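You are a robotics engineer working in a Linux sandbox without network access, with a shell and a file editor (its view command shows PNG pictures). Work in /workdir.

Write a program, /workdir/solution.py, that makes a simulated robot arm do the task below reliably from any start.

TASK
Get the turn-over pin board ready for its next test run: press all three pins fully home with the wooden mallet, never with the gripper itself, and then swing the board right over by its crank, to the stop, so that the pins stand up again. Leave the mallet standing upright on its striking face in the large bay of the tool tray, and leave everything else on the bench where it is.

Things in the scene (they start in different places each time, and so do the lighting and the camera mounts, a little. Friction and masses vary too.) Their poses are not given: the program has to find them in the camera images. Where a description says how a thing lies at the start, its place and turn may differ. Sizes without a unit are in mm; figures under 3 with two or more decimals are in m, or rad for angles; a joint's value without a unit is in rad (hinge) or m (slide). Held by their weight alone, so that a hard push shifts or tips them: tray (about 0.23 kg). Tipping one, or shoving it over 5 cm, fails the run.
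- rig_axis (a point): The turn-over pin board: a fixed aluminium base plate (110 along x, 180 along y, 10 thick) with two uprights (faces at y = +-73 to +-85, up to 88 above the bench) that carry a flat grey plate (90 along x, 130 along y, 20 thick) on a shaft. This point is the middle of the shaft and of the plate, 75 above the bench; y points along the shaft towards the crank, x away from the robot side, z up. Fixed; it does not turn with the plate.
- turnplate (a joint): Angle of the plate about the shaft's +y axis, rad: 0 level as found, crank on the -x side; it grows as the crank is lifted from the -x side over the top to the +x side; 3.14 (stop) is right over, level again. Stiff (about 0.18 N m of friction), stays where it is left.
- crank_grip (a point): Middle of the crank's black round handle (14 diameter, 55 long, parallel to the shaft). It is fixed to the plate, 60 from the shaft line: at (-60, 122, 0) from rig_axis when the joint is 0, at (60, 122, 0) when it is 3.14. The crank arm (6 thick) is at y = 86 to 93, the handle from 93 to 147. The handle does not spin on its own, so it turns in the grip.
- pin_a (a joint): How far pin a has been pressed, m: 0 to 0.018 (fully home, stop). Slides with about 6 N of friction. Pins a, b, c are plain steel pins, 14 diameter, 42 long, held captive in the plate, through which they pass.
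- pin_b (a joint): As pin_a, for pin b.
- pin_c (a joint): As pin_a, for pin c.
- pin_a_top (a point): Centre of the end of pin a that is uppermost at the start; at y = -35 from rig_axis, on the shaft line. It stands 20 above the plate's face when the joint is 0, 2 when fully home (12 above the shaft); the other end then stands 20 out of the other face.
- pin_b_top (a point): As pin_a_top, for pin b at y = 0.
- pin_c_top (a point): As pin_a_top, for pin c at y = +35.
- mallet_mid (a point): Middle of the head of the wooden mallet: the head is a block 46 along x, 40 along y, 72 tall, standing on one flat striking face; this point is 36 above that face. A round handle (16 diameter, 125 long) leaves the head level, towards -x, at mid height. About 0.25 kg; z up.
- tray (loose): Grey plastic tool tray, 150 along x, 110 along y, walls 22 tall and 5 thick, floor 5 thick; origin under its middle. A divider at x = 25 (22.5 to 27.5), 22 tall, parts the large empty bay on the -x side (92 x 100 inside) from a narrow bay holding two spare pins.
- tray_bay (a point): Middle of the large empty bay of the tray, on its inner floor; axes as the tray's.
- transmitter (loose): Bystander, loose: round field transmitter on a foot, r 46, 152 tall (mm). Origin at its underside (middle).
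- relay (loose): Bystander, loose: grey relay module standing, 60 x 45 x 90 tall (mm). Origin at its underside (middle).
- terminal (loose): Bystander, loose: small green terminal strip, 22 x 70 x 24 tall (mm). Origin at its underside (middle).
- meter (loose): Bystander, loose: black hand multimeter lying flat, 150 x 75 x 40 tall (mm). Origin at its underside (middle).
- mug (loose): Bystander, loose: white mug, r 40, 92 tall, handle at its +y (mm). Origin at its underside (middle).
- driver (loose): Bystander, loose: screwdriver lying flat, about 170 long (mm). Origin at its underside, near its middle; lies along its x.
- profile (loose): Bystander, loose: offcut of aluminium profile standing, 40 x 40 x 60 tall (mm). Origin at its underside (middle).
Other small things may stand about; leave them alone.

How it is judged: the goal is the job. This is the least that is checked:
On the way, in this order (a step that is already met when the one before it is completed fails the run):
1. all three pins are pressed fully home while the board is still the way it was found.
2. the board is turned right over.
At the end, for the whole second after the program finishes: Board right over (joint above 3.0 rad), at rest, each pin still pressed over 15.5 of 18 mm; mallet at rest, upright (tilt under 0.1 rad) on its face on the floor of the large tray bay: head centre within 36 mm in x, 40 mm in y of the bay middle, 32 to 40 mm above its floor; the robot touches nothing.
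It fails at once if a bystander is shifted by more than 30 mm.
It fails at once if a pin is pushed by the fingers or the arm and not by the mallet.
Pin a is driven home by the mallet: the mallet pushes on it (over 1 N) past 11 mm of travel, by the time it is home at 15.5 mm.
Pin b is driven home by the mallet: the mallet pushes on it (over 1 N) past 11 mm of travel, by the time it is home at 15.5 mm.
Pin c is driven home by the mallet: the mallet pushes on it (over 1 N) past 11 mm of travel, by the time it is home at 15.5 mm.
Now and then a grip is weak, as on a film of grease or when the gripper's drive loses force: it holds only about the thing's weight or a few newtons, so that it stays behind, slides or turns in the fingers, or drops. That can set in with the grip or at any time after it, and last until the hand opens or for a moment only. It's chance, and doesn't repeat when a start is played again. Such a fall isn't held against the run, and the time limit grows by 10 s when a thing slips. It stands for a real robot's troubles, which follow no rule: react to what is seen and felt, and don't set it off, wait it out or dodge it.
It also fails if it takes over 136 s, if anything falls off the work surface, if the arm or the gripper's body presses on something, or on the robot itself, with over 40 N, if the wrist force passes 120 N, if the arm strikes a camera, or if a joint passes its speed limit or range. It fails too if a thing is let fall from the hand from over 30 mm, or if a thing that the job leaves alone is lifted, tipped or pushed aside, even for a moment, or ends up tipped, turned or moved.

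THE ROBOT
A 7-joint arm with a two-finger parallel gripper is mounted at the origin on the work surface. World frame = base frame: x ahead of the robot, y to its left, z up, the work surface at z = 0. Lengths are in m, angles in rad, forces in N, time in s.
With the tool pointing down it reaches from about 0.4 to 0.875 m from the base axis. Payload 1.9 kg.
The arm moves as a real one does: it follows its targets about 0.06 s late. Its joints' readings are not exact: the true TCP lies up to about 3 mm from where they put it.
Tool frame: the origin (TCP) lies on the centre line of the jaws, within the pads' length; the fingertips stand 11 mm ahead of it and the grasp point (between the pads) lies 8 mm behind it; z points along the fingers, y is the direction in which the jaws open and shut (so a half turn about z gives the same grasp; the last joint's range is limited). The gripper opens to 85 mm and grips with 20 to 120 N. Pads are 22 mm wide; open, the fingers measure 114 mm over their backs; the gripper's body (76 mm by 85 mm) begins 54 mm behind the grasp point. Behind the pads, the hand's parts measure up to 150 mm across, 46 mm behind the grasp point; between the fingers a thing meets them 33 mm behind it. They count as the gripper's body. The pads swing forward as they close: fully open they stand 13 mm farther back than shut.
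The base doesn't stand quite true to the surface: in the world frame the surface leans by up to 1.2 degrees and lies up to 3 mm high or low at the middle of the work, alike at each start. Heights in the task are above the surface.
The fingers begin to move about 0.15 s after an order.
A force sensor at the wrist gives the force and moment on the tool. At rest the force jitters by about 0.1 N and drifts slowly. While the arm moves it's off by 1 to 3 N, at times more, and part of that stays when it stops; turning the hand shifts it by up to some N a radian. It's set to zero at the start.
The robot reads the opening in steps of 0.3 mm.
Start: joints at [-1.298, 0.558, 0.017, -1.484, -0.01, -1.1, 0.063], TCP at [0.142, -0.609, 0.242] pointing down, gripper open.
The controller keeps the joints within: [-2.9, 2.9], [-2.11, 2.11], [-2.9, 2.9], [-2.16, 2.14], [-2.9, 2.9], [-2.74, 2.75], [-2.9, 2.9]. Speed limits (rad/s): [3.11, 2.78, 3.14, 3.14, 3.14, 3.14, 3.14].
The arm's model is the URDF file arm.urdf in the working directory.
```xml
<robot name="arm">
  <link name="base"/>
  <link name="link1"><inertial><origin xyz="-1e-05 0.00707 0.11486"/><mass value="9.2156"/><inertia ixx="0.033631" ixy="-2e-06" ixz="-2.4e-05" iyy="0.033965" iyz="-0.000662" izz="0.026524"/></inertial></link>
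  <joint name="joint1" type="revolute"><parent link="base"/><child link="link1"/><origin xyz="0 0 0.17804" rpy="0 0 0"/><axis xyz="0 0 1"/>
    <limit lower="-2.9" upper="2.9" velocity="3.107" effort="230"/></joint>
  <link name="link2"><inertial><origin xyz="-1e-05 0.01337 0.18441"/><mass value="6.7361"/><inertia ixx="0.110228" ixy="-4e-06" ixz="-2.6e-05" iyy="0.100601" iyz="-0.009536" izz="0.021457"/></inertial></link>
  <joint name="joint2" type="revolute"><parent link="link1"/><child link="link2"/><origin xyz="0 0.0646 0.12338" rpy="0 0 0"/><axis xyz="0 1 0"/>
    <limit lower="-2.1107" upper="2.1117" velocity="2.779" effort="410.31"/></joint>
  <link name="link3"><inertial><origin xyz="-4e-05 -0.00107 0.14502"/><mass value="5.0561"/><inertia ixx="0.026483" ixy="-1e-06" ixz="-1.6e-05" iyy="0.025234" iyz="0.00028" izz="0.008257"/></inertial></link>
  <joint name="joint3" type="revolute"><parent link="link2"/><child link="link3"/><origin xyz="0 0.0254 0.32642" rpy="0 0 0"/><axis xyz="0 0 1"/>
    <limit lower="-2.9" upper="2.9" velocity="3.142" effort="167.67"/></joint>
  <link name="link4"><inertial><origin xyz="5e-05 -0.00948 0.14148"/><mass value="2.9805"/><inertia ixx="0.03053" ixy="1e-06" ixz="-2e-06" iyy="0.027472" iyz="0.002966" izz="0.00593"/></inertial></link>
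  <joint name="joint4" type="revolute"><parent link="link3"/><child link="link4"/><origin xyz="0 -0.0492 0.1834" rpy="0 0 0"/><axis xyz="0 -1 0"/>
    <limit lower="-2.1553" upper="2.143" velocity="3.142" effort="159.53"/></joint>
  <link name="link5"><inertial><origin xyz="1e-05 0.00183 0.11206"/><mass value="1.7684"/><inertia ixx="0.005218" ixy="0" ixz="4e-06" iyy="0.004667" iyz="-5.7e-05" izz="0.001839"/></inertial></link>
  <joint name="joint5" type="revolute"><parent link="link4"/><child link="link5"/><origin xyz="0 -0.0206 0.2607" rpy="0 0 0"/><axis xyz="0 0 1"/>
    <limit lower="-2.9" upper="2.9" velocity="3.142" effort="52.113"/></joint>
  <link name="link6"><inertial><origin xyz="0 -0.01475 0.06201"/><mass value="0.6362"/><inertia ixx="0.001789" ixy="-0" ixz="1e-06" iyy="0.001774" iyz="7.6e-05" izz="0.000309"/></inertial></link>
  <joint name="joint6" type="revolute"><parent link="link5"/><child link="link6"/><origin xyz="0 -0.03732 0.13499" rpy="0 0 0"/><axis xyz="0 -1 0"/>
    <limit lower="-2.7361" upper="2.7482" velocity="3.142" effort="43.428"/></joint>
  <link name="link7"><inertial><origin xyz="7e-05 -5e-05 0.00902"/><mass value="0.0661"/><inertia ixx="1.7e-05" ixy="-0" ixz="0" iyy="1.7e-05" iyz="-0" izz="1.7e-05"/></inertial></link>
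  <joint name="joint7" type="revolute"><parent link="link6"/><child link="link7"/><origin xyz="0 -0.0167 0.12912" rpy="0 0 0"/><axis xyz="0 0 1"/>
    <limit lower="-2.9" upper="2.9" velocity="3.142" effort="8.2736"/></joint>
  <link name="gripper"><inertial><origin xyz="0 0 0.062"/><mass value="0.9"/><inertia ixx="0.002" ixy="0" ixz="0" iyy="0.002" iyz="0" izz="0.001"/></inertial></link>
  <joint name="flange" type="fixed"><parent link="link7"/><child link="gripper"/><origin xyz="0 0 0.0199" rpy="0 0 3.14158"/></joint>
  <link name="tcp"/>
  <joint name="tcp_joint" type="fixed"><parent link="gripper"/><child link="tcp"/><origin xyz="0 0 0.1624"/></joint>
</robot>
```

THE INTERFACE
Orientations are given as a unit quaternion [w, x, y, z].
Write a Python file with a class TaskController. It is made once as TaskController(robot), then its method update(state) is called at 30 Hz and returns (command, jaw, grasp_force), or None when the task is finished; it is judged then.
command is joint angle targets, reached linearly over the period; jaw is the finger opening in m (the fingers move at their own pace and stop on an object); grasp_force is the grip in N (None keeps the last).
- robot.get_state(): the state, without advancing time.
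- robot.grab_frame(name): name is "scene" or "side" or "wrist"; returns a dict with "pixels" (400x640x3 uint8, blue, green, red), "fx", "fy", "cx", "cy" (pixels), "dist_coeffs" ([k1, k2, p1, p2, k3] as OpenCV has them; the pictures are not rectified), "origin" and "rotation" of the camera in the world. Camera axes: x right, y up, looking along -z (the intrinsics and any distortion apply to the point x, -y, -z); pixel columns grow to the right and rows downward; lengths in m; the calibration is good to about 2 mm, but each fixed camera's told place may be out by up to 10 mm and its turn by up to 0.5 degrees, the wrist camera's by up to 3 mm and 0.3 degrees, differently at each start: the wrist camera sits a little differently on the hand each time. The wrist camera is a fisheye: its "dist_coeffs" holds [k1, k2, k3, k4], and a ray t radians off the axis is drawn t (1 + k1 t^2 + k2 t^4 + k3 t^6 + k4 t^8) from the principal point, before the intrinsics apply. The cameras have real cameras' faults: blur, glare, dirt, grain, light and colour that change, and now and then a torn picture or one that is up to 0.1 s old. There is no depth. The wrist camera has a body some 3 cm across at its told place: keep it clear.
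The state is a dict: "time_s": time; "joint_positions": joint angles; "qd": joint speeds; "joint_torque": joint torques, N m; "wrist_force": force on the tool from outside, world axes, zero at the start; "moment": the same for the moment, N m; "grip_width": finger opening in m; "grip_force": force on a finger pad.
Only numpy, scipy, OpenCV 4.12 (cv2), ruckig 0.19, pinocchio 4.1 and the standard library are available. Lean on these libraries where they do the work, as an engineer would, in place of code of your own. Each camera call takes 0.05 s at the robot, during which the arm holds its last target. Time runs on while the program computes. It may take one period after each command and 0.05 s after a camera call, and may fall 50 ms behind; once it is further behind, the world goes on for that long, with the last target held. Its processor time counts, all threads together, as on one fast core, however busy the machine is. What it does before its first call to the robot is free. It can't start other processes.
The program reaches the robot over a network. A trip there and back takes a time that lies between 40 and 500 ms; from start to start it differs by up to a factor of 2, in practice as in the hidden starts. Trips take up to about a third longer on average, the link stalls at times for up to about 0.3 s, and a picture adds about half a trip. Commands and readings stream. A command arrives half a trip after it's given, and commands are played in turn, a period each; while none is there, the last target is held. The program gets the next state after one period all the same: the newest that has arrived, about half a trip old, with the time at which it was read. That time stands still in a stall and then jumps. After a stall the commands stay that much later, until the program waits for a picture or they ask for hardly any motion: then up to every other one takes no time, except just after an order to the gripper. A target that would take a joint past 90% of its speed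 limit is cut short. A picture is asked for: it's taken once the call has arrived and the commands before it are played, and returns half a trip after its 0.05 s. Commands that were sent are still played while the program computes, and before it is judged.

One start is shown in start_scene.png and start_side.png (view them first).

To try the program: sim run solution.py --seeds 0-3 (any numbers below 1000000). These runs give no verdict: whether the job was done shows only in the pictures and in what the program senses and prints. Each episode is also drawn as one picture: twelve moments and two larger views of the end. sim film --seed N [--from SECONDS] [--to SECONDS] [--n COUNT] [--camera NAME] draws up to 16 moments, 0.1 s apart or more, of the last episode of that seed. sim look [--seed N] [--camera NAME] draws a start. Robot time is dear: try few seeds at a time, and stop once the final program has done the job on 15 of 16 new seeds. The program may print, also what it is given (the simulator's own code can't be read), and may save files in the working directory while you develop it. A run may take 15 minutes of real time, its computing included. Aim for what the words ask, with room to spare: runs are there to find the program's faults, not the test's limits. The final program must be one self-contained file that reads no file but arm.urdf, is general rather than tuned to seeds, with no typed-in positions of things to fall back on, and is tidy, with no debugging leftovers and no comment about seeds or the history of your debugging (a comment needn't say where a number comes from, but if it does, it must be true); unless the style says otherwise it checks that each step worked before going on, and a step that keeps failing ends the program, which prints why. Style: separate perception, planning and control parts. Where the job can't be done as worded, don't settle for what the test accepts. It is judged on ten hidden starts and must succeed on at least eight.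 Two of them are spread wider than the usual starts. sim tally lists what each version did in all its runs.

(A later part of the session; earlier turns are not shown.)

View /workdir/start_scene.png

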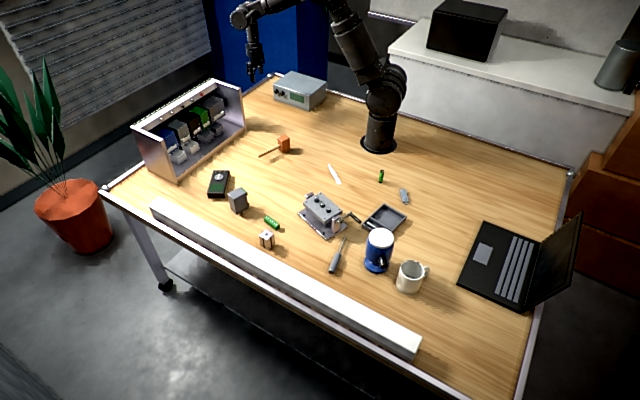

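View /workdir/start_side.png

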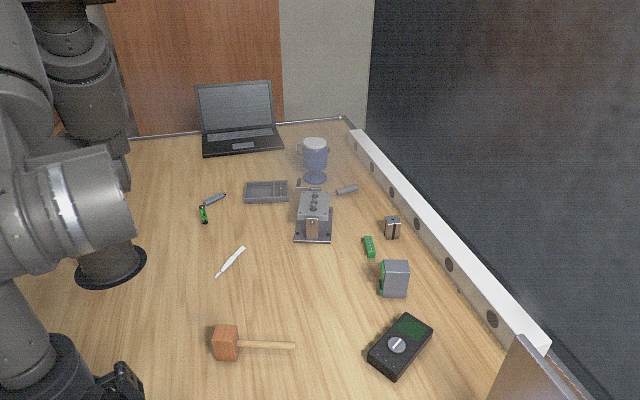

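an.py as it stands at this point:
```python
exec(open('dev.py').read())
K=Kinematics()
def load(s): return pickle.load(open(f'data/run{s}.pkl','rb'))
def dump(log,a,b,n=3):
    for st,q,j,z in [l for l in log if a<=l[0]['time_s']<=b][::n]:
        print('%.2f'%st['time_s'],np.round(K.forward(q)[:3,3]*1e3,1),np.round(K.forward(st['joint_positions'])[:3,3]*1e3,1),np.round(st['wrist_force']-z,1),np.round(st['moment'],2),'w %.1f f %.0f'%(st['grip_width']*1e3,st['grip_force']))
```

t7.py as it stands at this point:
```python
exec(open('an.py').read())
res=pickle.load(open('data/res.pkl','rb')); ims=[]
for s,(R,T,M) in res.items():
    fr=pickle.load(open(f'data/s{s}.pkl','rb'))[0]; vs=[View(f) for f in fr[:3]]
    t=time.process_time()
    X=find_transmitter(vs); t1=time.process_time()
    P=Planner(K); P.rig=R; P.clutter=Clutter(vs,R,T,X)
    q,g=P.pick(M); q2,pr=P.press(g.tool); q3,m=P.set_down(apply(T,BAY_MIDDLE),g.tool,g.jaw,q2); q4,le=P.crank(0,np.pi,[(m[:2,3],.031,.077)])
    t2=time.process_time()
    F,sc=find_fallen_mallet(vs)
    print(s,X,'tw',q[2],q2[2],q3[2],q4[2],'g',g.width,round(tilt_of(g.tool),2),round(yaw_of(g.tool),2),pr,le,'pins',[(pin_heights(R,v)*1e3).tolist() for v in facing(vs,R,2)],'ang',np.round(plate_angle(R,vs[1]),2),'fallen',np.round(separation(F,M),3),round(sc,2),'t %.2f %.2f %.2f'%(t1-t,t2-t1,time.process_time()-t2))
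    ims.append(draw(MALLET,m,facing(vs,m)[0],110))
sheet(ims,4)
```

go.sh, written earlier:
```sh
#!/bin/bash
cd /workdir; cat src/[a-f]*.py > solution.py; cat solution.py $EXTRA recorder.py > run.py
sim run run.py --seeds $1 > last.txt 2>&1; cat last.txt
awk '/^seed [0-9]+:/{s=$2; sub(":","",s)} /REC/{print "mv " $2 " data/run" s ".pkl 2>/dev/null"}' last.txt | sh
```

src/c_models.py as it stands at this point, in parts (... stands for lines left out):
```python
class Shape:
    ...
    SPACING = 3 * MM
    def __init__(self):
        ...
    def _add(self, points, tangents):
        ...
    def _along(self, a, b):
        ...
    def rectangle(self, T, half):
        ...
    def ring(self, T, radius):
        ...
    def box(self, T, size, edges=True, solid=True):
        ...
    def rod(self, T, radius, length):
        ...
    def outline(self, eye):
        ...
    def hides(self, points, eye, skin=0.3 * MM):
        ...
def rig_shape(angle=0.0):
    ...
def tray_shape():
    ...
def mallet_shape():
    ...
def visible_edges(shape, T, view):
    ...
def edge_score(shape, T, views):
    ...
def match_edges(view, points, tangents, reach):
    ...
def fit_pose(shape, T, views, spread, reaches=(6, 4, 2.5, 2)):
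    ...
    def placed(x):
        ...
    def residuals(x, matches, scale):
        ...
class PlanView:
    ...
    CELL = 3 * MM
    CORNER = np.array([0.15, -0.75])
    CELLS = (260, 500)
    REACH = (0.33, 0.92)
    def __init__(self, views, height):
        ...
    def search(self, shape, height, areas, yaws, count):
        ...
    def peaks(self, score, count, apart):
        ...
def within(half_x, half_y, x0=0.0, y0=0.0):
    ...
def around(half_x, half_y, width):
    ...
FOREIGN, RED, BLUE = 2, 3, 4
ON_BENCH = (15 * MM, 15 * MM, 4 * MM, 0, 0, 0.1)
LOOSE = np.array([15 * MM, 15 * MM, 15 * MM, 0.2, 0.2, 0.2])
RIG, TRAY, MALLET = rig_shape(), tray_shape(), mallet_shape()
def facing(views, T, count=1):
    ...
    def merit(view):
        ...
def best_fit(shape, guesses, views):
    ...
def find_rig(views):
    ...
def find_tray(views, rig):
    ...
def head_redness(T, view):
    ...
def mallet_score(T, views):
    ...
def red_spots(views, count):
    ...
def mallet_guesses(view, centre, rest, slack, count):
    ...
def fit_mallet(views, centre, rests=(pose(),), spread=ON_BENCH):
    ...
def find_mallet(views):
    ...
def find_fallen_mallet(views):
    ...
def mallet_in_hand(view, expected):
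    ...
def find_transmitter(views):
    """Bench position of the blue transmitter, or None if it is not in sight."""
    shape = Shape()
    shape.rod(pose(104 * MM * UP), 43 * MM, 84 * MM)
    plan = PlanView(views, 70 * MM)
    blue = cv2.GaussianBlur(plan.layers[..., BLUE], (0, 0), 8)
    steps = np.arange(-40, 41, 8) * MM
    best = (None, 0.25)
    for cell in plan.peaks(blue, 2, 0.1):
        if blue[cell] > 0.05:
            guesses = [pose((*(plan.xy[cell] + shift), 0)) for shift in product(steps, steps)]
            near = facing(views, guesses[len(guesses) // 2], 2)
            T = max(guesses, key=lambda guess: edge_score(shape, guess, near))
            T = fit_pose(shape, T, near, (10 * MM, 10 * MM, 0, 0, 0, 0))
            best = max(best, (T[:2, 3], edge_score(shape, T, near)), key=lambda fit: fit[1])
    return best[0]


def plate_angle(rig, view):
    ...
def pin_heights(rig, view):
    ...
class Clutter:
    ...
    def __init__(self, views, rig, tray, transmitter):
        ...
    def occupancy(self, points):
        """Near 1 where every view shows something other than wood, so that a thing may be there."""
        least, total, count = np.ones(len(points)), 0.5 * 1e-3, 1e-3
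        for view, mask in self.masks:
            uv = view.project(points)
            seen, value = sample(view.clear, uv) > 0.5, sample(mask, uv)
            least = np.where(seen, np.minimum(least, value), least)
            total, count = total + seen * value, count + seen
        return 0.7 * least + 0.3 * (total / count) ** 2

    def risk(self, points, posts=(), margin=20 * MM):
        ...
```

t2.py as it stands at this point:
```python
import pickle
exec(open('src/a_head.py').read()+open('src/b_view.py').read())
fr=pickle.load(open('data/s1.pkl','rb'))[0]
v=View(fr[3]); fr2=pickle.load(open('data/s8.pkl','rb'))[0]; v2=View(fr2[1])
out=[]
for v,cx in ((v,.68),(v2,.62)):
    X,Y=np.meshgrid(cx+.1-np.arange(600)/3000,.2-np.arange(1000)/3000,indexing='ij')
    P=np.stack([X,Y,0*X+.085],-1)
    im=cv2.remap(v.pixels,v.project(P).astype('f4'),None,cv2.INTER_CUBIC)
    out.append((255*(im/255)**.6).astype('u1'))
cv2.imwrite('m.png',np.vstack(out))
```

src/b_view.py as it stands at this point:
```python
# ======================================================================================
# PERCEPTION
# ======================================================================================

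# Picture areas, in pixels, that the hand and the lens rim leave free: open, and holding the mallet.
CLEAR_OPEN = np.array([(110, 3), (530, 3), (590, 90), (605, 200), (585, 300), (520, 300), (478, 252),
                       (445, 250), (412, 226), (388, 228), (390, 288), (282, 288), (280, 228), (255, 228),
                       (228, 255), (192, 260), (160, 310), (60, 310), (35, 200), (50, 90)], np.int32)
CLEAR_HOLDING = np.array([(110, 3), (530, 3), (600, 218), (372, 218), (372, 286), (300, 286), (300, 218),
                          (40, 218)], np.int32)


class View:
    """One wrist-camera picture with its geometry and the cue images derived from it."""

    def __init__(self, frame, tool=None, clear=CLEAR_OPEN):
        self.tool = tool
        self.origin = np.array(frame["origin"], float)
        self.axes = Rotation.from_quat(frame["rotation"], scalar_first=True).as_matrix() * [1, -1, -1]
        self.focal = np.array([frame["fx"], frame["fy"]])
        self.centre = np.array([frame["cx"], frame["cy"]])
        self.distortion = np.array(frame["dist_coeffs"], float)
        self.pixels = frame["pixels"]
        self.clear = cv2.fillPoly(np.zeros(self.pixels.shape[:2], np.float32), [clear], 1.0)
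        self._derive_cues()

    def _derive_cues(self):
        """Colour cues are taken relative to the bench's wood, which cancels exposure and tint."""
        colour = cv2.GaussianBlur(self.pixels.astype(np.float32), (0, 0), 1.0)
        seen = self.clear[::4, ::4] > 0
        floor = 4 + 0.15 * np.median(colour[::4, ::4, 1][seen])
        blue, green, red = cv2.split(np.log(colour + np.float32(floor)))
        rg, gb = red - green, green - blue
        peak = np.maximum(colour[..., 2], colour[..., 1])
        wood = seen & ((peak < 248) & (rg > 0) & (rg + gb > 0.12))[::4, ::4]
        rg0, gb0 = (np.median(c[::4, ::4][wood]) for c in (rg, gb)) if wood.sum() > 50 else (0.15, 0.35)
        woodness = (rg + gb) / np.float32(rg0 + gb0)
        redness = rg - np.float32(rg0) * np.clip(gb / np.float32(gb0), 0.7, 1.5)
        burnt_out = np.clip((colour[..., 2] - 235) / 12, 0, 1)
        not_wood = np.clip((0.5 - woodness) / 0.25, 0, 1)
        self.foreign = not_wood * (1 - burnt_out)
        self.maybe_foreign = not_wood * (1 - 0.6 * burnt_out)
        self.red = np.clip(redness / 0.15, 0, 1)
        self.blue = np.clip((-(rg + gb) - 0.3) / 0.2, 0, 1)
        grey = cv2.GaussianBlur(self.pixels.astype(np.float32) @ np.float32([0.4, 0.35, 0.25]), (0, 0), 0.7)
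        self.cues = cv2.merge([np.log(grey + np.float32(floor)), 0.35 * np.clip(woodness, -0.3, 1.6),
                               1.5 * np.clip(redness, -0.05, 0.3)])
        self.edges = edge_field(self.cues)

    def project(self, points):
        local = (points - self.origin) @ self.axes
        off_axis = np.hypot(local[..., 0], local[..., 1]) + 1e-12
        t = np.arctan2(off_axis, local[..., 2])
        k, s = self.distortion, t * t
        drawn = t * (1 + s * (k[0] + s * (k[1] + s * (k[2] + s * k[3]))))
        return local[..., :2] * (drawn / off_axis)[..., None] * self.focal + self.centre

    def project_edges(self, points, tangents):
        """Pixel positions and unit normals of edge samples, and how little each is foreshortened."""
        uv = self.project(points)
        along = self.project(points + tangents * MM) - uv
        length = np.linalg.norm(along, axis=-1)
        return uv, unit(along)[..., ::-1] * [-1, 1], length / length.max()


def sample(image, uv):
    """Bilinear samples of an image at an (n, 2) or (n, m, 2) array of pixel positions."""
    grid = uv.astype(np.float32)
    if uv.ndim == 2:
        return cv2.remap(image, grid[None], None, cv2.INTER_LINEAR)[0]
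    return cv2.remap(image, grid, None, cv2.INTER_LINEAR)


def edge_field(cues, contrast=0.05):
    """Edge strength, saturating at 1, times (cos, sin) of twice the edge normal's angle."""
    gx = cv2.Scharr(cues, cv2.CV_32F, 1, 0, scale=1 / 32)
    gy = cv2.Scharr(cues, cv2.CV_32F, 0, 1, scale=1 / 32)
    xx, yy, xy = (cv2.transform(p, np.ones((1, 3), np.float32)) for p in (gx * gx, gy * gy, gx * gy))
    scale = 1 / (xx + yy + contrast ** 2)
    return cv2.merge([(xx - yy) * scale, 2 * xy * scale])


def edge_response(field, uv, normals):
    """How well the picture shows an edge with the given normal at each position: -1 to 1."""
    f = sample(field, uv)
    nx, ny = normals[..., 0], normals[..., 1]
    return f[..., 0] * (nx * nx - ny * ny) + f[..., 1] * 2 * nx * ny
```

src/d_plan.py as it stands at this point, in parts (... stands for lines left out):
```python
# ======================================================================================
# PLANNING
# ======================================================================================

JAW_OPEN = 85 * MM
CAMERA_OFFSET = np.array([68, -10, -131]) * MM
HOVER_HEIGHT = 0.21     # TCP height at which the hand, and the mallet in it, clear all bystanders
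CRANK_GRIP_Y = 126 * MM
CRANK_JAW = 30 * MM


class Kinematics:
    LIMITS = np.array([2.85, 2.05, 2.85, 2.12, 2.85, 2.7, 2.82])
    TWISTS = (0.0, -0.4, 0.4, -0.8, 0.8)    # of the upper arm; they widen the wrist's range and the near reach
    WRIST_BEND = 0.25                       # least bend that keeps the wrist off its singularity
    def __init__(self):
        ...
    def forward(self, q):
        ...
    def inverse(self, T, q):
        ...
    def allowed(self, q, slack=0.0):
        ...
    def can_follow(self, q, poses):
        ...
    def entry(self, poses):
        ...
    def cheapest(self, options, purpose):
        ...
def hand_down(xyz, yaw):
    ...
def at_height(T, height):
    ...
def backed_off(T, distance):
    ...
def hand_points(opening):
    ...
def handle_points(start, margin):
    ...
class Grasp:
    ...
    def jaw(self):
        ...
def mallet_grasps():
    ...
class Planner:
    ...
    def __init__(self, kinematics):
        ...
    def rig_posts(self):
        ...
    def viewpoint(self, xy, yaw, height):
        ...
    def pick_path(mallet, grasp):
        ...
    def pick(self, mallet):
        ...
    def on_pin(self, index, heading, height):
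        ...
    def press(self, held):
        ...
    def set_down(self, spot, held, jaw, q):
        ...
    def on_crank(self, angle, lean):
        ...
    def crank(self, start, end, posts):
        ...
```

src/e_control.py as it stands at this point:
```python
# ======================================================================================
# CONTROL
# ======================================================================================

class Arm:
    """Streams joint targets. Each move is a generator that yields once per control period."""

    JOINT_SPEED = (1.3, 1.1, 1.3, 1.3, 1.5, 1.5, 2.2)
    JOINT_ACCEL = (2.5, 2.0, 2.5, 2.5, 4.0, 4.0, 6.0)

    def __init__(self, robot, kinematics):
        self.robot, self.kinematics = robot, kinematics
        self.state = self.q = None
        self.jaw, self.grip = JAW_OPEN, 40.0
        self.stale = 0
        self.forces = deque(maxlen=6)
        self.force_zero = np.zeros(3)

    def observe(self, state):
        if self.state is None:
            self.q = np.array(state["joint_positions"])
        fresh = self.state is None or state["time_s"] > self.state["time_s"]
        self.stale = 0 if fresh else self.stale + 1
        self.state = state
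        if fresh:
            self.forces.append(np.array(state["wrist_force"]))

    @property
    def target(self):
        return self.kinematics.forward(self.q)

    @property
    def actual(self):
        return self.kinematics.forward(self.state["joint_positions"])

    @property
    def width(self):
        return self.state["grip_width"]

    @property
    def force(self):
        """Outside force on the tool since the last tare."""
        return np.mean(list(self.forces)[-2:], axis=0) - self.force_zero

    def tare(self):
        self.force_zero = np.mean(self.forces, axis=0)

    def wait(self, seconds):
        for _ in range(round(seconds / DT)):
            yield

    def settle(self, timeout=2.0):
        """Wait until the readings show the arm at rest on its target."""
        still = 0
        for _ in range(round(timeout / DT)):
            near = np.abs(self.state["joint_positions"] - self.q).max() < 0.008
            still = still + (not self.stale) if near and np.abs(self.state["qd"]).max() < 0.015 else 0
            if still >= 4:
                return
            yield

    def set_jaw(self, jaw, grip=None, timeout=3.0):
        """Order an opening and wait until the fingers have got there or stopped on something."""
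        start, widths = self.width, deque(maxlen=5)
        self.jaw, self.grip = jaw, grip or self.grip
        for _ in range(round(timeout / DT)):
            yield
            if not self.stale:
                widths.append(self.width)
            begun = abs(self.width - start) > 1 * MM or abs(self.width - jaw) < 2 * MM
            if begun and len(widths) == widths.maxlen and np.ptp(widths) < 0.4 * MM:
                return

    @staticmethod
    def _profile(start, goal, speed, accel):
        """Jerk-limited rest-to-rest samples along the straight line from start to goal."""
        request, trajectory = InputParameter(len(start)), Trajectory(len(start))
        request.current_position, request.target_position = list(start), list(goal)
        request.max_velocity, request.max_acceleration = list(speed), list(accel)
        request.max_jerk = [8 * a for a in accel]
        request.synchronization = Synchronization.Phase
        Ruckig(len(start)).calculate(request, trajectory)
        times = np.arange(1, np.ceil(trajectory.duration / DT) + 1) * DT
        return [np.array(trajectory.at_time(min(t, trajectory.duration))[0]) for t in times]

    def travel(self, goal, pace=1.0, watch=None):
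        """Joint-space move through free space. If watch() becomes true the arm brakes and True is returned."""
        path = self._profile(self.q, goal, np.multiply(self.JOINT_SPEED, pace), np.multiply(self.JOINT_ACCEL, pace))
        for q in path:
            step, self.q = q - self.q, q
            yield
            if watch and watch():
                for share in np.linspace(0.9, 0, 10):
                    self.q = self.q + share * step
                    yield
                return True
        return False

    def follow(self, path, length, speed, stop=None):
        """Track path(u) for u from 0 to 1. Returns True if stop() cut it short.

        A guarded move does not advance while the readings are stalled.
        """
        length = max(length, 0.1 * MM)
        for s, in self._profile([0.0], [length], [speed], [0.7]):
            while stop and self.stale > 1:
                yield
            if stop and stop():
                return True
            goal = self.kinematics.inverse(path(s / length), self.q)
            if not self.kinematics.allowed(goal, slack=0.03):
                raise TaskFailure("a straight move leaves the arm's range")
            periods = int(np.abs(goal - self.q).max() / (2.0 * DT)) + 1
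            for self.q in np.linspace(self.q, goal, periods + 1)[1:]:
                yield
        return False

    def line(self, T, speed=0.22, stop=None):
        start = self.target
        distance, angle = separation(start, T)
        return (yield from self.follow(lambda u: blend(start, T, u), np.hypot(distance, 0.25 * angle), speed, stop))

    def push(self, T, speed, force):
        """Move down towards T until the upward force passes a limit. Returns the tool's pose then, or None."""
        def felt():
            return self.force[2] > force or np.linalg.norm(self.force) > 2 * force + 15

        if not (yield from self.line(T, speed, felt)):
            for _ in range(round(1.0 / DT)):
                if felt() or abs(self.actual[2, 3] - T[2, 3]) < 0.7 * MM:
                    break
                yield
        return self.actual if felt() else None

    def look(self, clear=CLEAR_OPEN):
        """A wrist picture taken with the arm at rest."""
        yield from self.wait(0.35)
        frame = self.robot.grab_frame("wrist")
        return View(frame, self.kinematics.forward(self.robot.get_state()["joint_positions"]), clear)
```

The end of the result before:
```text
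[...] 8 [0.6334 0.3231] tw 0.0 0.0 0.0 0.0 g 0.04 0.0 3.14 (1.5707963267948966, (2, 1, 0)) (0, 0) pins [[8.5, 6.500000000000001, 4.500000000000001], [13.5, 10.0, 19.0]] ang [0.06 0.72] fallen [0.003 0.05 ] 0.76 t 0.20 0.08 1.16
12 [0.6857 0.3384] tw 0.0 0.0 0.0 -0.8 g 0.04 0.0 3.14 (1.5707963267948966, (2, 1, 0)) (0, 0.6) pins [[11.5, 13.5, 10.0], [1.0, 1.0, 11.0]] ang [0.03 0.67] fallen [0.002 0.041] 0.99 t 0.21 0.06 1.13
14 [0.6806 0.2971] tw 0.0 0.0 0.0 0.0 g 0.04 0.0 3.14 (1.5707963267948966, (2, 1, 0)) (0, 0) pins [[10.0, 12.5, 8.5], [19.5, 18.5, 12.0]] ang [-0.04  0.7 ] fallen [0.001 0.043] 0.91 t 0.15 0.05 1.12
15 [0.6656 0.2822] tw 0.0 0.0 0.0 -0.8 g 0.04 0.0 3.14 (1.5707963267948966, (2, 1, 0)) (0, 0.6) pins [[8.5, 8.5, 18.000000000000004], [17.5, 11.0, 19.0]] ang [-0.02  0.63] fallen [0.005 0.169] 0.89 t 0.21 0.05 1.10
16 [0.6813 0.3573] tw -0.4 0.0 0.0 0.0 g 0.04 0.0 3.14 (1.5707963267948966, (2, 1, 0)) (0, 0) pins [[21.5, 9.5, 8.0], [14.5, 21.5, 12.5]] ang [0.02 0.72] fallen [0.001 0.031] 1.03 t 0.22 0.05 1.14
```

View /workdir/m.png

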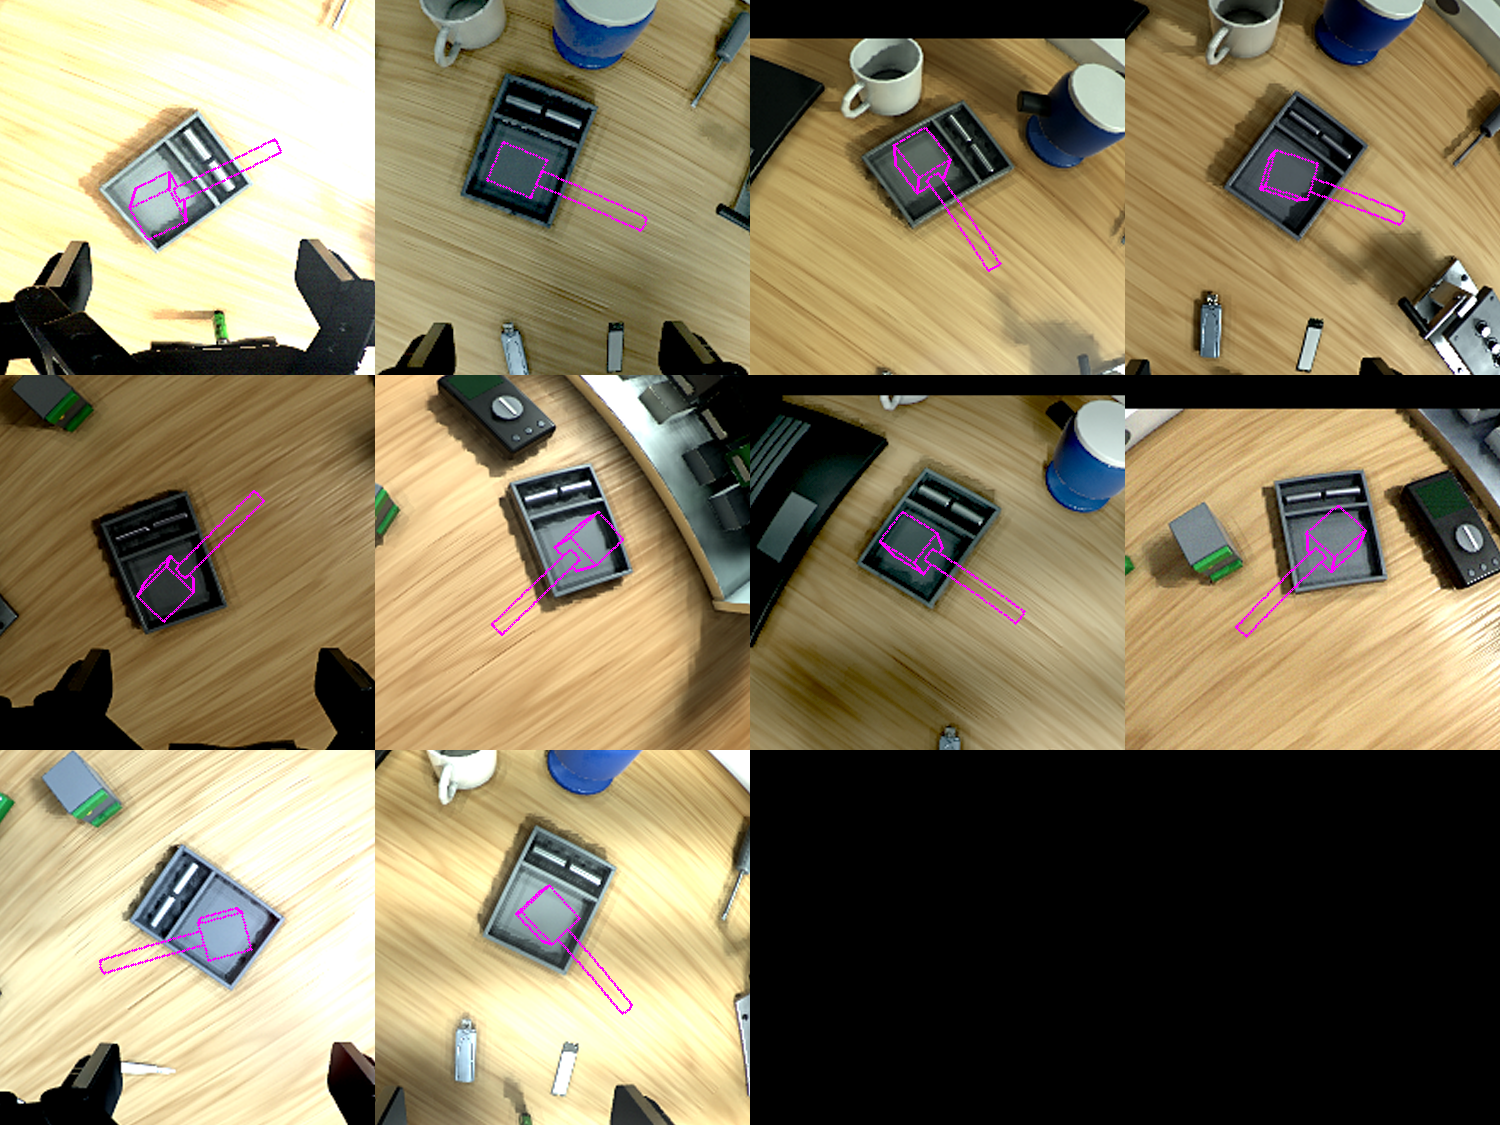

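```bash
cd /workdir; python3 - <<'E'
s=open('src/c_models.py').read()
s=s.replace("np.ones(len(points)), 0.5 * 1e-3, 1e-3","np.ones(len(points)), 0, 0")
s=s.replace("return 0.7 * least + 0.3 * (total / count) ** 2","return np.where(count > 0, 0.7 * least + 0.3 * (total / np.maximum(count, 1)) ** 2, 0.15)")
s=s.replace("plan.peaks(blue, 2, 0.1):\n        if blue[cell] > 0.05:","plan.peaks(blue, 3, 0.12):\n        if blue[cell] > 0.03:")
open('src/c_models.py','w').write(s)
s=open('src/b_view.py').read()
s=s.replace("np.clip((-(rg + gb) - 0.3) / 0.2, 0, 1)","np.clip((-gb - 0.15) / 0.2, 0, 1)")
open('src/b_view.py','w').write(s)
s=open('src/d_plan.py').read()
s=s.replace("HOVER_HEIGHT = 0.21 ","HOVER_HEIGHT = 0.22 ")
open('src/d_plan.py','w').write(s)
s=open('src/e_control.py').read()
a=s.index("    def travel("); b=s.index("    def follow(")
s=s[:a]+'''    def travel(self, goal, pace=1.0):
        """Joint-space move through free space."""
        speed, accel = np.multiply(self.JOINT_SPEED, pace), np.multiply(self.JOINT_ACCEL, pace)
        for self.q in self._profile(self.q, goal, speed, accel):
            yield

    def brake(self):
        """Bring an interrupted move smoothly to rest."""
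        step = self.sent[-1] - self.sent[0]
        for share in np.linspace(0.9, 0, 9):
            self.q = self.q + share * step
            yield

'''+s[b:]
s=s.replace("        self.stale = 0\n        self.forces","        self.stale = 0\n        self.sent = deque(maxlen=2)\n        self.forces")
s=s.replace("        fresh = self.state is None or","        self.sent.append(self.q)\n        fresh = self.state is None or")
open('src/e_control.py','w').write(s)
E
cat > src/f_task.py <<'E'
# ======================================================================================
# TASK
# ======================================================================================

class Dropped(Exception):
    """The fingers have closed on nothing: the mallet has left the hand."""


class Setback(Exception):
    """A step with the mallet went wrong in a way that a fresh grasp may cure."""


class Task:
    MALLET_GRIP = 60.0
    CRANK_GRIP = 20.0
    PIN_STOP_FORCE = 16.0       # well above a pin's friction
    CRANK_STOP_FORCE = 22.0     # well above the friction of the shaft and of the handle in the pads
    TOUCH_FORCE = 3.0
    PALM_DEPTH = 41 * MM        # a held thing meets the hand this far behind the TCP

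    def __init__(self, robot):
        kinematics = Kinematics()
        self.arm, self.planner = Arm(robot, kinematics), Planner(kinematics)
        self.views = []
        self.rig = self.tray = self.mallet = self.mallet_home = None
        self.grasp = None
        self.held = None            # tool pose in the mallet's frame while it is in the hand
        self.pins_to_do = {0, 1, 2}

    def say(self, text):
        print(f"[{self.arm.state['time_s']:5.1f} s] {text}")

    def run(self):
        yield from self.survey()
        yield from self.use_mallet()
        angle = yield from self.check_pins()
        if self.pins_to_do:
            yield from self.use_mallet()
        yield from self.turn_board(angle)
        self.say("done")

    # ---- finding things ----

    def look_from(self, xy, yaw, height):
        yield from self.arm.travel(self.planner.viewpoint(np.asarray(xy), yaw, height))
        return (yield from self.arm.look())

    def sweep(self, radius, bearings):
        views = []
        for bearing in bearings:
            views.append((yield from self.look_from(pose(yaw=bearing)[:2, 0] * radius, bearing, 0.32)))
        return views

    def survey(self):
        yield from self.arm.line(at_height(self.arm.target, 0.32), 0.3)
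        views = []
        for radius, bearings in ((0.56, (-0.66, 0, 0.66)), (0.62, (0.85, 0.3, -0.3, -0.85)), (0.52, (-0.9, 0, 0.9))):
            views += yield from self.sweep(radius, bearings)
            self.rig, rig_score = find_rig(views)
            self.tray, tray_score = find_tray(views, self.rig)
            self.mallet, mallet_score = find_mallet(views)
            self.say(f"match: board {rig_score:.2f}, tray {tray_score:.2f}, mallet {mallet_score:.2f}")
            if rig_score > 0.42 and tray_score > 0.62 and mallet_score > 0.5:
                break
        else:
            raise TaskFailure("the board, the tray and the mallet were not all found")
        self.mallet_home = self.mallet[:3, 3] - HEAD_HALF[2] * UP
        self.views = views + (yield from self.measure_rig())
        self.planner.rig = self.rig
        self.planner.clutter = Clutter(self.views, self.rig, self.tray, find_transmitter(views))

    def measure_rig(self):
        """Two close pictures half a turn apart; their mean is free of the camera's sideways mounting error."""
        views, fits = [], []
        for side in (1, -1):
            for _ in range(3):
                xy = apply(self.rig, (0, 0.02 - 0.015 * side, 0))[:2]
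                view = yield from self.look_from(xy, yaw_of(self.rig) + side * np.pi / 2, HOVER_HEIGHT)
                fit = fit_pose(RIG, self.rig, [view], ON_BENCH)
                if edge_score(RIG, fit, [view]) > 0.42 and separation(fit, self.rig)[0] < 15 * MM:
                    views.append(view)
                    fits.append(fit)
                    break
        if not fits:
            raise TaskFailure("the board was not recognised from close by")
        self.rig = blend(fits[0], fits[-1], 0.5)
        return views

    def refind_mallet(self, near):
        """Find the mallet after a mishap at a place, and guess which of its like ends was uppermost."""
        arm = self.arm
        yield from arm.line(at_height(arm.target, max(0.25, arm.target[2, 3])))
        arm.jaw = JAW_OPEN
        bearing = np.arctan2(near[1], near[0])
        views = []
        for side in (-1, 1):
            views.append((yield from self.look_from(near[:2] + side * 0.09 * pose(yaw=bearing)[:2, 1], bearing, 0.25)))
        mallet, score = find_fallen_mallet(views)
        if score < 0.55:
            views += yield from self.sweep(0.56, (0.66, 0, -0.66))
            mallet, score = find_fallen_mallet(views)
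            if score < 0.45:
                raise TaskFailure("the mallet was not found again")
        upper_end = UP if tilt_of(mallet) < 1.0 else mallet[:3, 3] - near
        self.mallet = mallet if mallet[:3, 2] @ upper_end > 0 else mallet @ pose(roll=np.pi)
        self.views = self.views + views
        self.say(f"mallet found again, tilted {tilt_of(mallet):.2f} rad, match {score:.2f}")

    # ---- the mallet ----

    def mallet_lost(self):
        return self.held is not None and self.arm.width < self.grasp.width - 10 * MM

    def use_mallet(self):
        """Press the pins that are still to do and stow the mallet, starting afresh after each mishap."""
        for _ in range(6):
            try:
                yield from self.fetch_mallet()
                if self.pins_to_do:
                    yield from self.press_pins()
                yield from self.set_down(apply(self.tray, BAY_MIDDLE))
                if self.stowed():
                    self.say("mallet stands in the bay")
                    if not self.pins_to_do:
                        return
            except Dropped:
                self.say("the mallet fell from the hand")
                self.held, place = None, self.arm.actual[:3, 3]
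                yield from self.arm.brake()
                yield from self.refind_mallet(place)
            except Setback as setback:
                self.say(str(setback))
                yield from self.refind_mallet(self.arm.target[:3, 3])
        raise TaskFailure("the work with the mallet kept failing")

    def stowed(self):
        x, y, z = apply(np.linalg.inv(self.tray), self.mallet[:3, 3]) - BAY_MIDDLE
        return abs(x) < 25 * MM and abs(y) < 29 * MM and z < HEAD_HALF[2] + 12 * MM and tilt_of(self.mallet) < 0.15

    def look_at_mallet(self):
        """Update the mallet's pose from a picture taken where the hand now is."""
        for _ in range(3):
            view = yield from self.arm.look()
            if tilt_of(self.mallet) < 0.02:
                fit, score = fit_mallet([view], self.mallet[:3, 3], spread=np.multiply(ON_BENCH, (1, 1, 0.2, 1, 1, 1)))
            else:
                fit = fit_pose(MALLET, self.mallet, [view], LOOSE / (1, 1, 10, 10, 10, 2))
                score = mallet_score(fit, [view])
            if score > 0.42:
                self.mallet = fit
                return
        raise Setback("the mallet is not where it was expected")

    def fetch_mallet(self):
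        arm = self.arm
        for _ in range(3):
            entry, self.grasp = self.planner.pick(self.mallet)
            yield from arm.travel(entry)
            planned = self.mallet
            yield from self.look_at_mallet()
            distance, angle = separation(planned, self.mallet)
            if distance < 20 * MM and angle < 0.12:
                break
        _, near, at, *_ = self.planner.pick_path(self.mallet, self.grasp)
        arm.jaw = self.grasp.jaw
        yield from arm.line(near)
        yield from arm.line(at, 0.1)
        yield from self.close_on_mallet()
        yield from self.lift(15 * MM)
        yield from arm.line(at_height(arm.target, HOVER_HEIGHT))
        mallet = arm.target @ np.linalg.inv(self.held)
        if tilt_of(mallet) > 0.1:
            yield from arm.line(self.planner.pick_path(mallet, Grasp(self.held, self.grasp.width))[-1])

    def close_on_mallet(self):
        arm = self.arm
        yield from arm.wait(0.15)
        yield from arm.set_jaw(0.0, self.MALLET_GRIP)
        if abs(arm.width - self.grasp.width) > 3.5 * MM:
            width = arm.width
            yield from arm.set_jaw(min(JAW_OPEN, max(width + 15 * MM, self.grasp.jaw)))
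            raise Setback(f"the fingers closed to {width / MM:.0f} mm, which is not the mallet's head")
        self.held = self.grasp.tool

    def see_hold(self):
        """Tool pose in the mallet's frame from a picture. The pads leave it free only in their own plane."""
        for _ in range(2):
            view = yield from self.arm.look(CLEAR_HOLDING)
            mallet, score = mallet_in_hand(view, view.tool @ np.linalg.inv(self.held))
            if score > 0.35:
                change = np.linalg.inv(view.tool) @ mallet @ self.held
                centre = (np.linalg.inv(view.tool) @ mallet)[:3, 3]
                in_tool = pose(pitch=pin.log3(change[:3, :3])[1]) @ np.linalg.inv(self.held)
                in_tool[:3, 3] = centre * [1, 0, 1]
                return np.linalg.inv(in_tool)
        self.say("the mallet cannot be made out in the hand")
        return self.held

    def check_hold(self):
        """Measure the hold again. Returns how far the mallet has slid and turned since the last time."""
        before = self.held
        self.held = yield from self.see_hold()
        slid, turned = separation(np.linalg.inv(before), np.linalg.inv(self.held))
        if slid > 4 * MM or turned > 0.07:
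            self.say(f"in the hand the mallet is {slid / MM:.0f} mm and {turned:.2f} rad from where it was")
        return slid, turned

    def lift(self, height):
        """Raise the mallet off what it stands on. If it lags behind, put it back and take a new grip."""
        for _ in range(3):
            start = self.arm.target
            yield from self.arm.line(shifted(start, height * UP), 0.08)
            slid, turned = yield from self.check_hold()
            if slid < 9 * MM and turned < 0.15:
                return
            yield from self.arm.settle()
            self.arm.tare()
            yield from self.arm.push(start, 12 * MM, 2 * self.TOUCH_FORCE)
            yield from self.regrip()
        raise TaskFailure("the mallet keeps slipping from the fingers")

    def regrip(self):
        """Open the hand round the standing mallet and close it again in the proper place."""
        arm = self.arm
        self.say("taking a new grip")
        expected, self.held = arm.target @ np.linalg.inv(self.held), None
        yield from arm.set_jaw(self.grasp.width + 14 * MM)
        view = yield from arm.look(CLEAR_HOLDING)
        mallet, score = mallet_in_hand(view, expected)
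        if score < 0.35 or separation(mallet, expected)[1] > 0.7:
            raise Setback("the mallet did not stay standing between the fingers")
        if separation(mallet, expected)[1] < 0.1:
            mallet[:3, :3] = expected[:3, :3]
        yield from arm.line(mallet @ self.grasp.tool, 0.06)
        yield from self.close_on_mallet()

    def press_pins(self):
        """Press each pin that is still to do. Stops early, mallet in hand, if the hold is not fit for it."""
        arm = self.arm
        if tilt_of(self.held) > 0.55:
            return
        entry, (heading, order) = self.planner.press(self.held)
        yield from arm.travel(entry, 0.85)
        yield from self.check_hold()
        for index in order:
            for _ in range(2):
                if tilt_of(self.held) > 0.55:
                    break
                if index in self.pins_to_do and (yield from self.press_pin(index, heading)):
                    self.pins_to_do.remove(index)
        yield from arm.line(at_height(arm.target, HOVER_HEIGHT))

    def press_pin(self, index, heading):
        """Press until the pin's stop is felt. True if that happens no higher than the stop should be."""
        arm = self.arm

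        def at(height):
            return self.planner.on_pin(index, heading, height) @ self.held

        clear = PIN_PROUD + 7 * MM
        head_top = apply(np.linalg.inv(self.held), box_corners(HEAD_SIZE))[:, 2].min()
        room_to_slide = self.PALM_DEPTH + head_top
        yield from arm.line(at(clear))
        yield from arm.settle()
        arm.tare()
        stop = yield from arm.push(at(PIN_HOME + 5 * MM), 16 * MM, self.PIN_STOP_FORCE)
        if stop is None:
            stop = yield from arm.push(at(PIN_HOME - room_to_slide - 8 * MM), 3.5 * MM, self.PIN_STOP_FORCE)
        if stop is None:
            self.say(f"pin {'abc'[index]}: no stop felt")
            excess = None
        else:
            excess = stop[2, 3] - at(PIN_HOME)[2, 3]
            self.say(f"pin {'abc'[index]}: stop felt {excess / MM:+.1f} mm from where it was expected")
            yield from arm.line(at_height(arm.target, stop[2, 3]))
        if excess is None or excess < -7 * MM:
            yield from self.check_hold()
            yield from self.regrip()
        yield from self.lift(clear - PIN_HOME)
        return excess is not None and excess < 5 * MM

    def set_down(self, spot):
        """Stand the mallet on a spot, let go and look at how it stands."""
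        arm = self.arm
        for _ in range(2):
            entry, mallet = self.planner.set_down(spot, self.held, self.grasp.jaw, arm.q)
            yield from arm.travel(entry, 0.85)
            slid, turned = yield from self.check_hold()
            if turned < 0.1:
                break
        at = mallet @ self.held
        yield from arm.line(shifted(at, 11 * MM * UP), 0.18)
        yield from arm.settle()
        arm.tare()
        touch = yield from arm.push(shifted(at, -12 * MM * UP), 7 * MM, self.TOUCH_FORCE)
        if touch is None:
            self.say("no touch felt under the mallet")
        else:
            yield from arm.line(at_height(arm.target, touch[2, 3]))
        self.held, self.mallet = None, mallet
        yield from arm.set_jaw(self.grasp.jaw)
        yield from arm.line(backed_off(arm.target, 55 * MM), 0.15)
        arm.jaw = JAW_OPEN
        yield from arm.line(at_height(arm.target, HOVER_HEIGHT))
        yield from self.look_at_mallet()

    # ---- the board ----

    def look_at_board(self, side):
        """Slanting picture of the board from its -x or +x side."""
        xy = apply(self.rig, (side * 0.15, 0.035, 0))[:2]
        return (yield from self.look_from(xy, yaw_of(self.rig) - np.pi / 2, HOVER_HEIGHT))

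    def see_angle(self, side):
        for _ in range(3):
            view = yield from self.look_at_board(side)
            angle, score = plate_angle(self.rig, view)
            if score > 0.35:
                return angle, view
        raise TaskFailure("the angle of the board cannot be made out")

    def check_pins(self):
        """Put any pin that is seen standing up back on the list. Returns the angle of the plate."""
        angle, view = yield from self.see_angle(-1)
        heights = pin_heights(self.rig, view)
        self.say(f"plate at {angle:.2f} rad, pins seen {np.round(heights / MM, 1)} mm above it")
        if abs(angle) > 0.25:
            raise TaskFailure("the board was turned before the pins were checked")
        self.pins_to_do = set(np.flatnonzero(heights > PIN_HOME + 4 * MM))
        return angle if angle > 0.1 else 0.0

    def turn_board(self, angle):
        for _ in range(4):
            felt = yield from self.crank_from(angle)
            angle, _ = yield from self.see_angle(-1)
            self.say(f"plate at {angle:.2f} rad, stop {'felt' if felt else 'not felt'}")
            if angle > (3.03 if felt else 3.1):
                return
        raise TaskFailure("the board does not go right over")

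    def crank_from(self, start):
        """Swing the crank from an angle to the far stop. True if the stop was felt.

        Where the crank moves along the pads they pinch it; in between they only cage and push it.
        """
        arm, planner = self.arm, self.planner
        start = float(np.clip(start, 0, np.pi))
        entry, leans = planner.crank(start, np.pi, [(self.mallet[:2, 3], 31 * MM, 77 * MM)])

        def arc(u):
            angle, lean = start + u * (np.pi - start), np.interp(u, (0, 1), leans)
            arm.jaw = 16.5 * MM if 0.5 < angle + lean < 2.45 else 0.0
            return planner.on_crank(angle, lean)

        first = planner.on_crank(start, leans[0])
        arm.jaw = CRANK_JAW
        yield from arm.travel(entry)
        yield from arm.line(backed_off(first, 45 * MM))
        yield from arm.line(first, 0.1)
        yield from arm.settle()
        arm.tare()
        yield from arm.set_jaw(0.0, self.CRANK_GRIP)
        felt = False
        if not 10 * MM < arm.width < 24 * MM:
            self.say(f"the fingers closed to {arm.width / MM:.0f} mm, which is not the crank's handle")
        elif (yield from arm.follow(arc, CRANK_RADIUS * (np.pi - start), 0.045,
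                                    lambda: np.linalg.norm(arm.force) > 65)):
            self.say("the crank jammed")
        else:
            felt = (yield from arm.push(shifted(arm.target, -20 * MM * UP), 7 * MM, self.CRANK_STOP_FORCE)) is not None
        yield from arm.set_jaw(CRANK_JAW)
        yield from arm.line(backed_off(arm.target, 55 * MM), 0.12)
        yield from arm.line(at_height(arm.target, HOVER_HEIGHT))
        arm.jaw = JAW_OPEN
        return felt


class TaskController:
    def __init__(self, robot):
        self.task = Task(robot)
        self.arm = self.task.arm
        self.steps = self.task.run()

    def update(self, state):
        self.arm.observe(state)
        try:
            if self.task.mallet_lost():
                self.steps.throw(Dropped())
            else:
                next(self.steps)
        except StopIteration:
            return None
        except TaskFailure as failure:
            self.task.say(f"giving up: {failure}")
            return None
        return self.arm.q, self.arm.jaw, self.arm.grip
E
OMP_NUM_THREADS=1 python3 t7.py | cut -c1-130; ./go.sh 15
```

```text
0 [0.6715 0.3413] tw -0.4 0.0 0.0 0.0 g 0.04 0.0 3.14 (1.5707963267948966, (2, 1, 0)) (0, 0) pins [[11.0, 9.000000000000002, 16.0]
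1 [0.6909 0.3292] tw 0.0 0.0 0.0 0.0 g 0.04 0.0 3.14 (1.5707963267948966, (2, 1, 0)) (0, 0) pins [[9.5, 10.0, 15.5], [10.5, 14.0, 
2 [0.7126 0.2844] tw 0.0 0.0 0.0 0.0 g 0.04 0.0 3.14 (1.5707963267948966, (2, 1, 0)) (0, 0) pins [[12.0, 8.0, 6.500000000000001], 
3 [0.7106 0.3416] tw 0.0 0.0 0.0 0.0 g 0.04 0.0 3.14 (1.5707963267948966, (2, 1, 0)) (0, 0) pins [[10.0, 7.5, 6.500000000000001], 
5 [0.7265 0.3711] tw 0.0 0.0 -0.4 0.0 g 0.04 0.0 3.14 (1.5707963267948966, (2, 1, 0)) (0, 0) pins [[14.5, 13.5, 20.0], [1.0, 1.0, 
8 [0.6334 0.3231] tw 0.0 0.0 0.0 0.0 g 0.04 0.0 3.14 (1.5707963267948966, (2, 1, 0)) (0, 0) pins [[8.5, 6.500000000000001, 4.50000
12 [0.6857 0.3384] tw 0.0 0.0 0.0 -0.8 g 0.04 0.0 3.14 (1.5707963267948966, (2, 1, 0)) (0, 0.6) pins [[11.5, 13.5, 10.0], [1.0, 1.
14 [0.6806 0.2971] tw 0.0 0.0 0.0 0.0 g 0.04 0.0 3.14 (1.5707963267948966, (2, 1, 0)) (0, 0) pins [[10.0, 12.5, 8.5], [19.5, 18.5,
15 [0.6658 0.2821] tw 0.0 0.0 0.0 -0.8 g 0.04 0.0 3.14 (1.5707963267948966, (2, 1, 0)) (0, 0.6) pins [[8.5, 8.5, 18.00000000000000
16 [0.6813 0.3573] tw -0.4 0.0 0.0 0.0 g 0.04 0.0 3.14 (1.5707963267948966, (2, 1, 0)) (0, 0) pins [[21.5, 9.5, 8.0], [14.5, 21.5,
seed 15: ran (67.63 s, 2.75 s of it while the program computed)
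  peaks (forces smoothed over 0.04 s; joint_speed as a share of its limit): {'wrist_N': 64.31, 'joint_speed': 0.68}
  printed:
    REC data/r_216133257.pkl
    [  6.1 s] match: board 0.58, tray 0.80, mallet 0.86
    [ 25.8 s] pin c: stop felt +0.8 mm from where it was expected
    [ 31.6 s] pin b: stop felt +0.7 mm from where it was expected
    [ 37.7 s] pin a: stop felt +0.2 mm from where it was expected
    [ 49.8 s] mallet stands in the bay
    [ 52.8 s] plate at 0.14 rad, pins seen [1.5 1.5 1.5] mm above it
    [ 65.6 s] plate at 3.11 rad, stop felt
    [ 65.6 s] done
seed 15 drawn, picture: /workdir/pics/film_13_15.png
1 run
```

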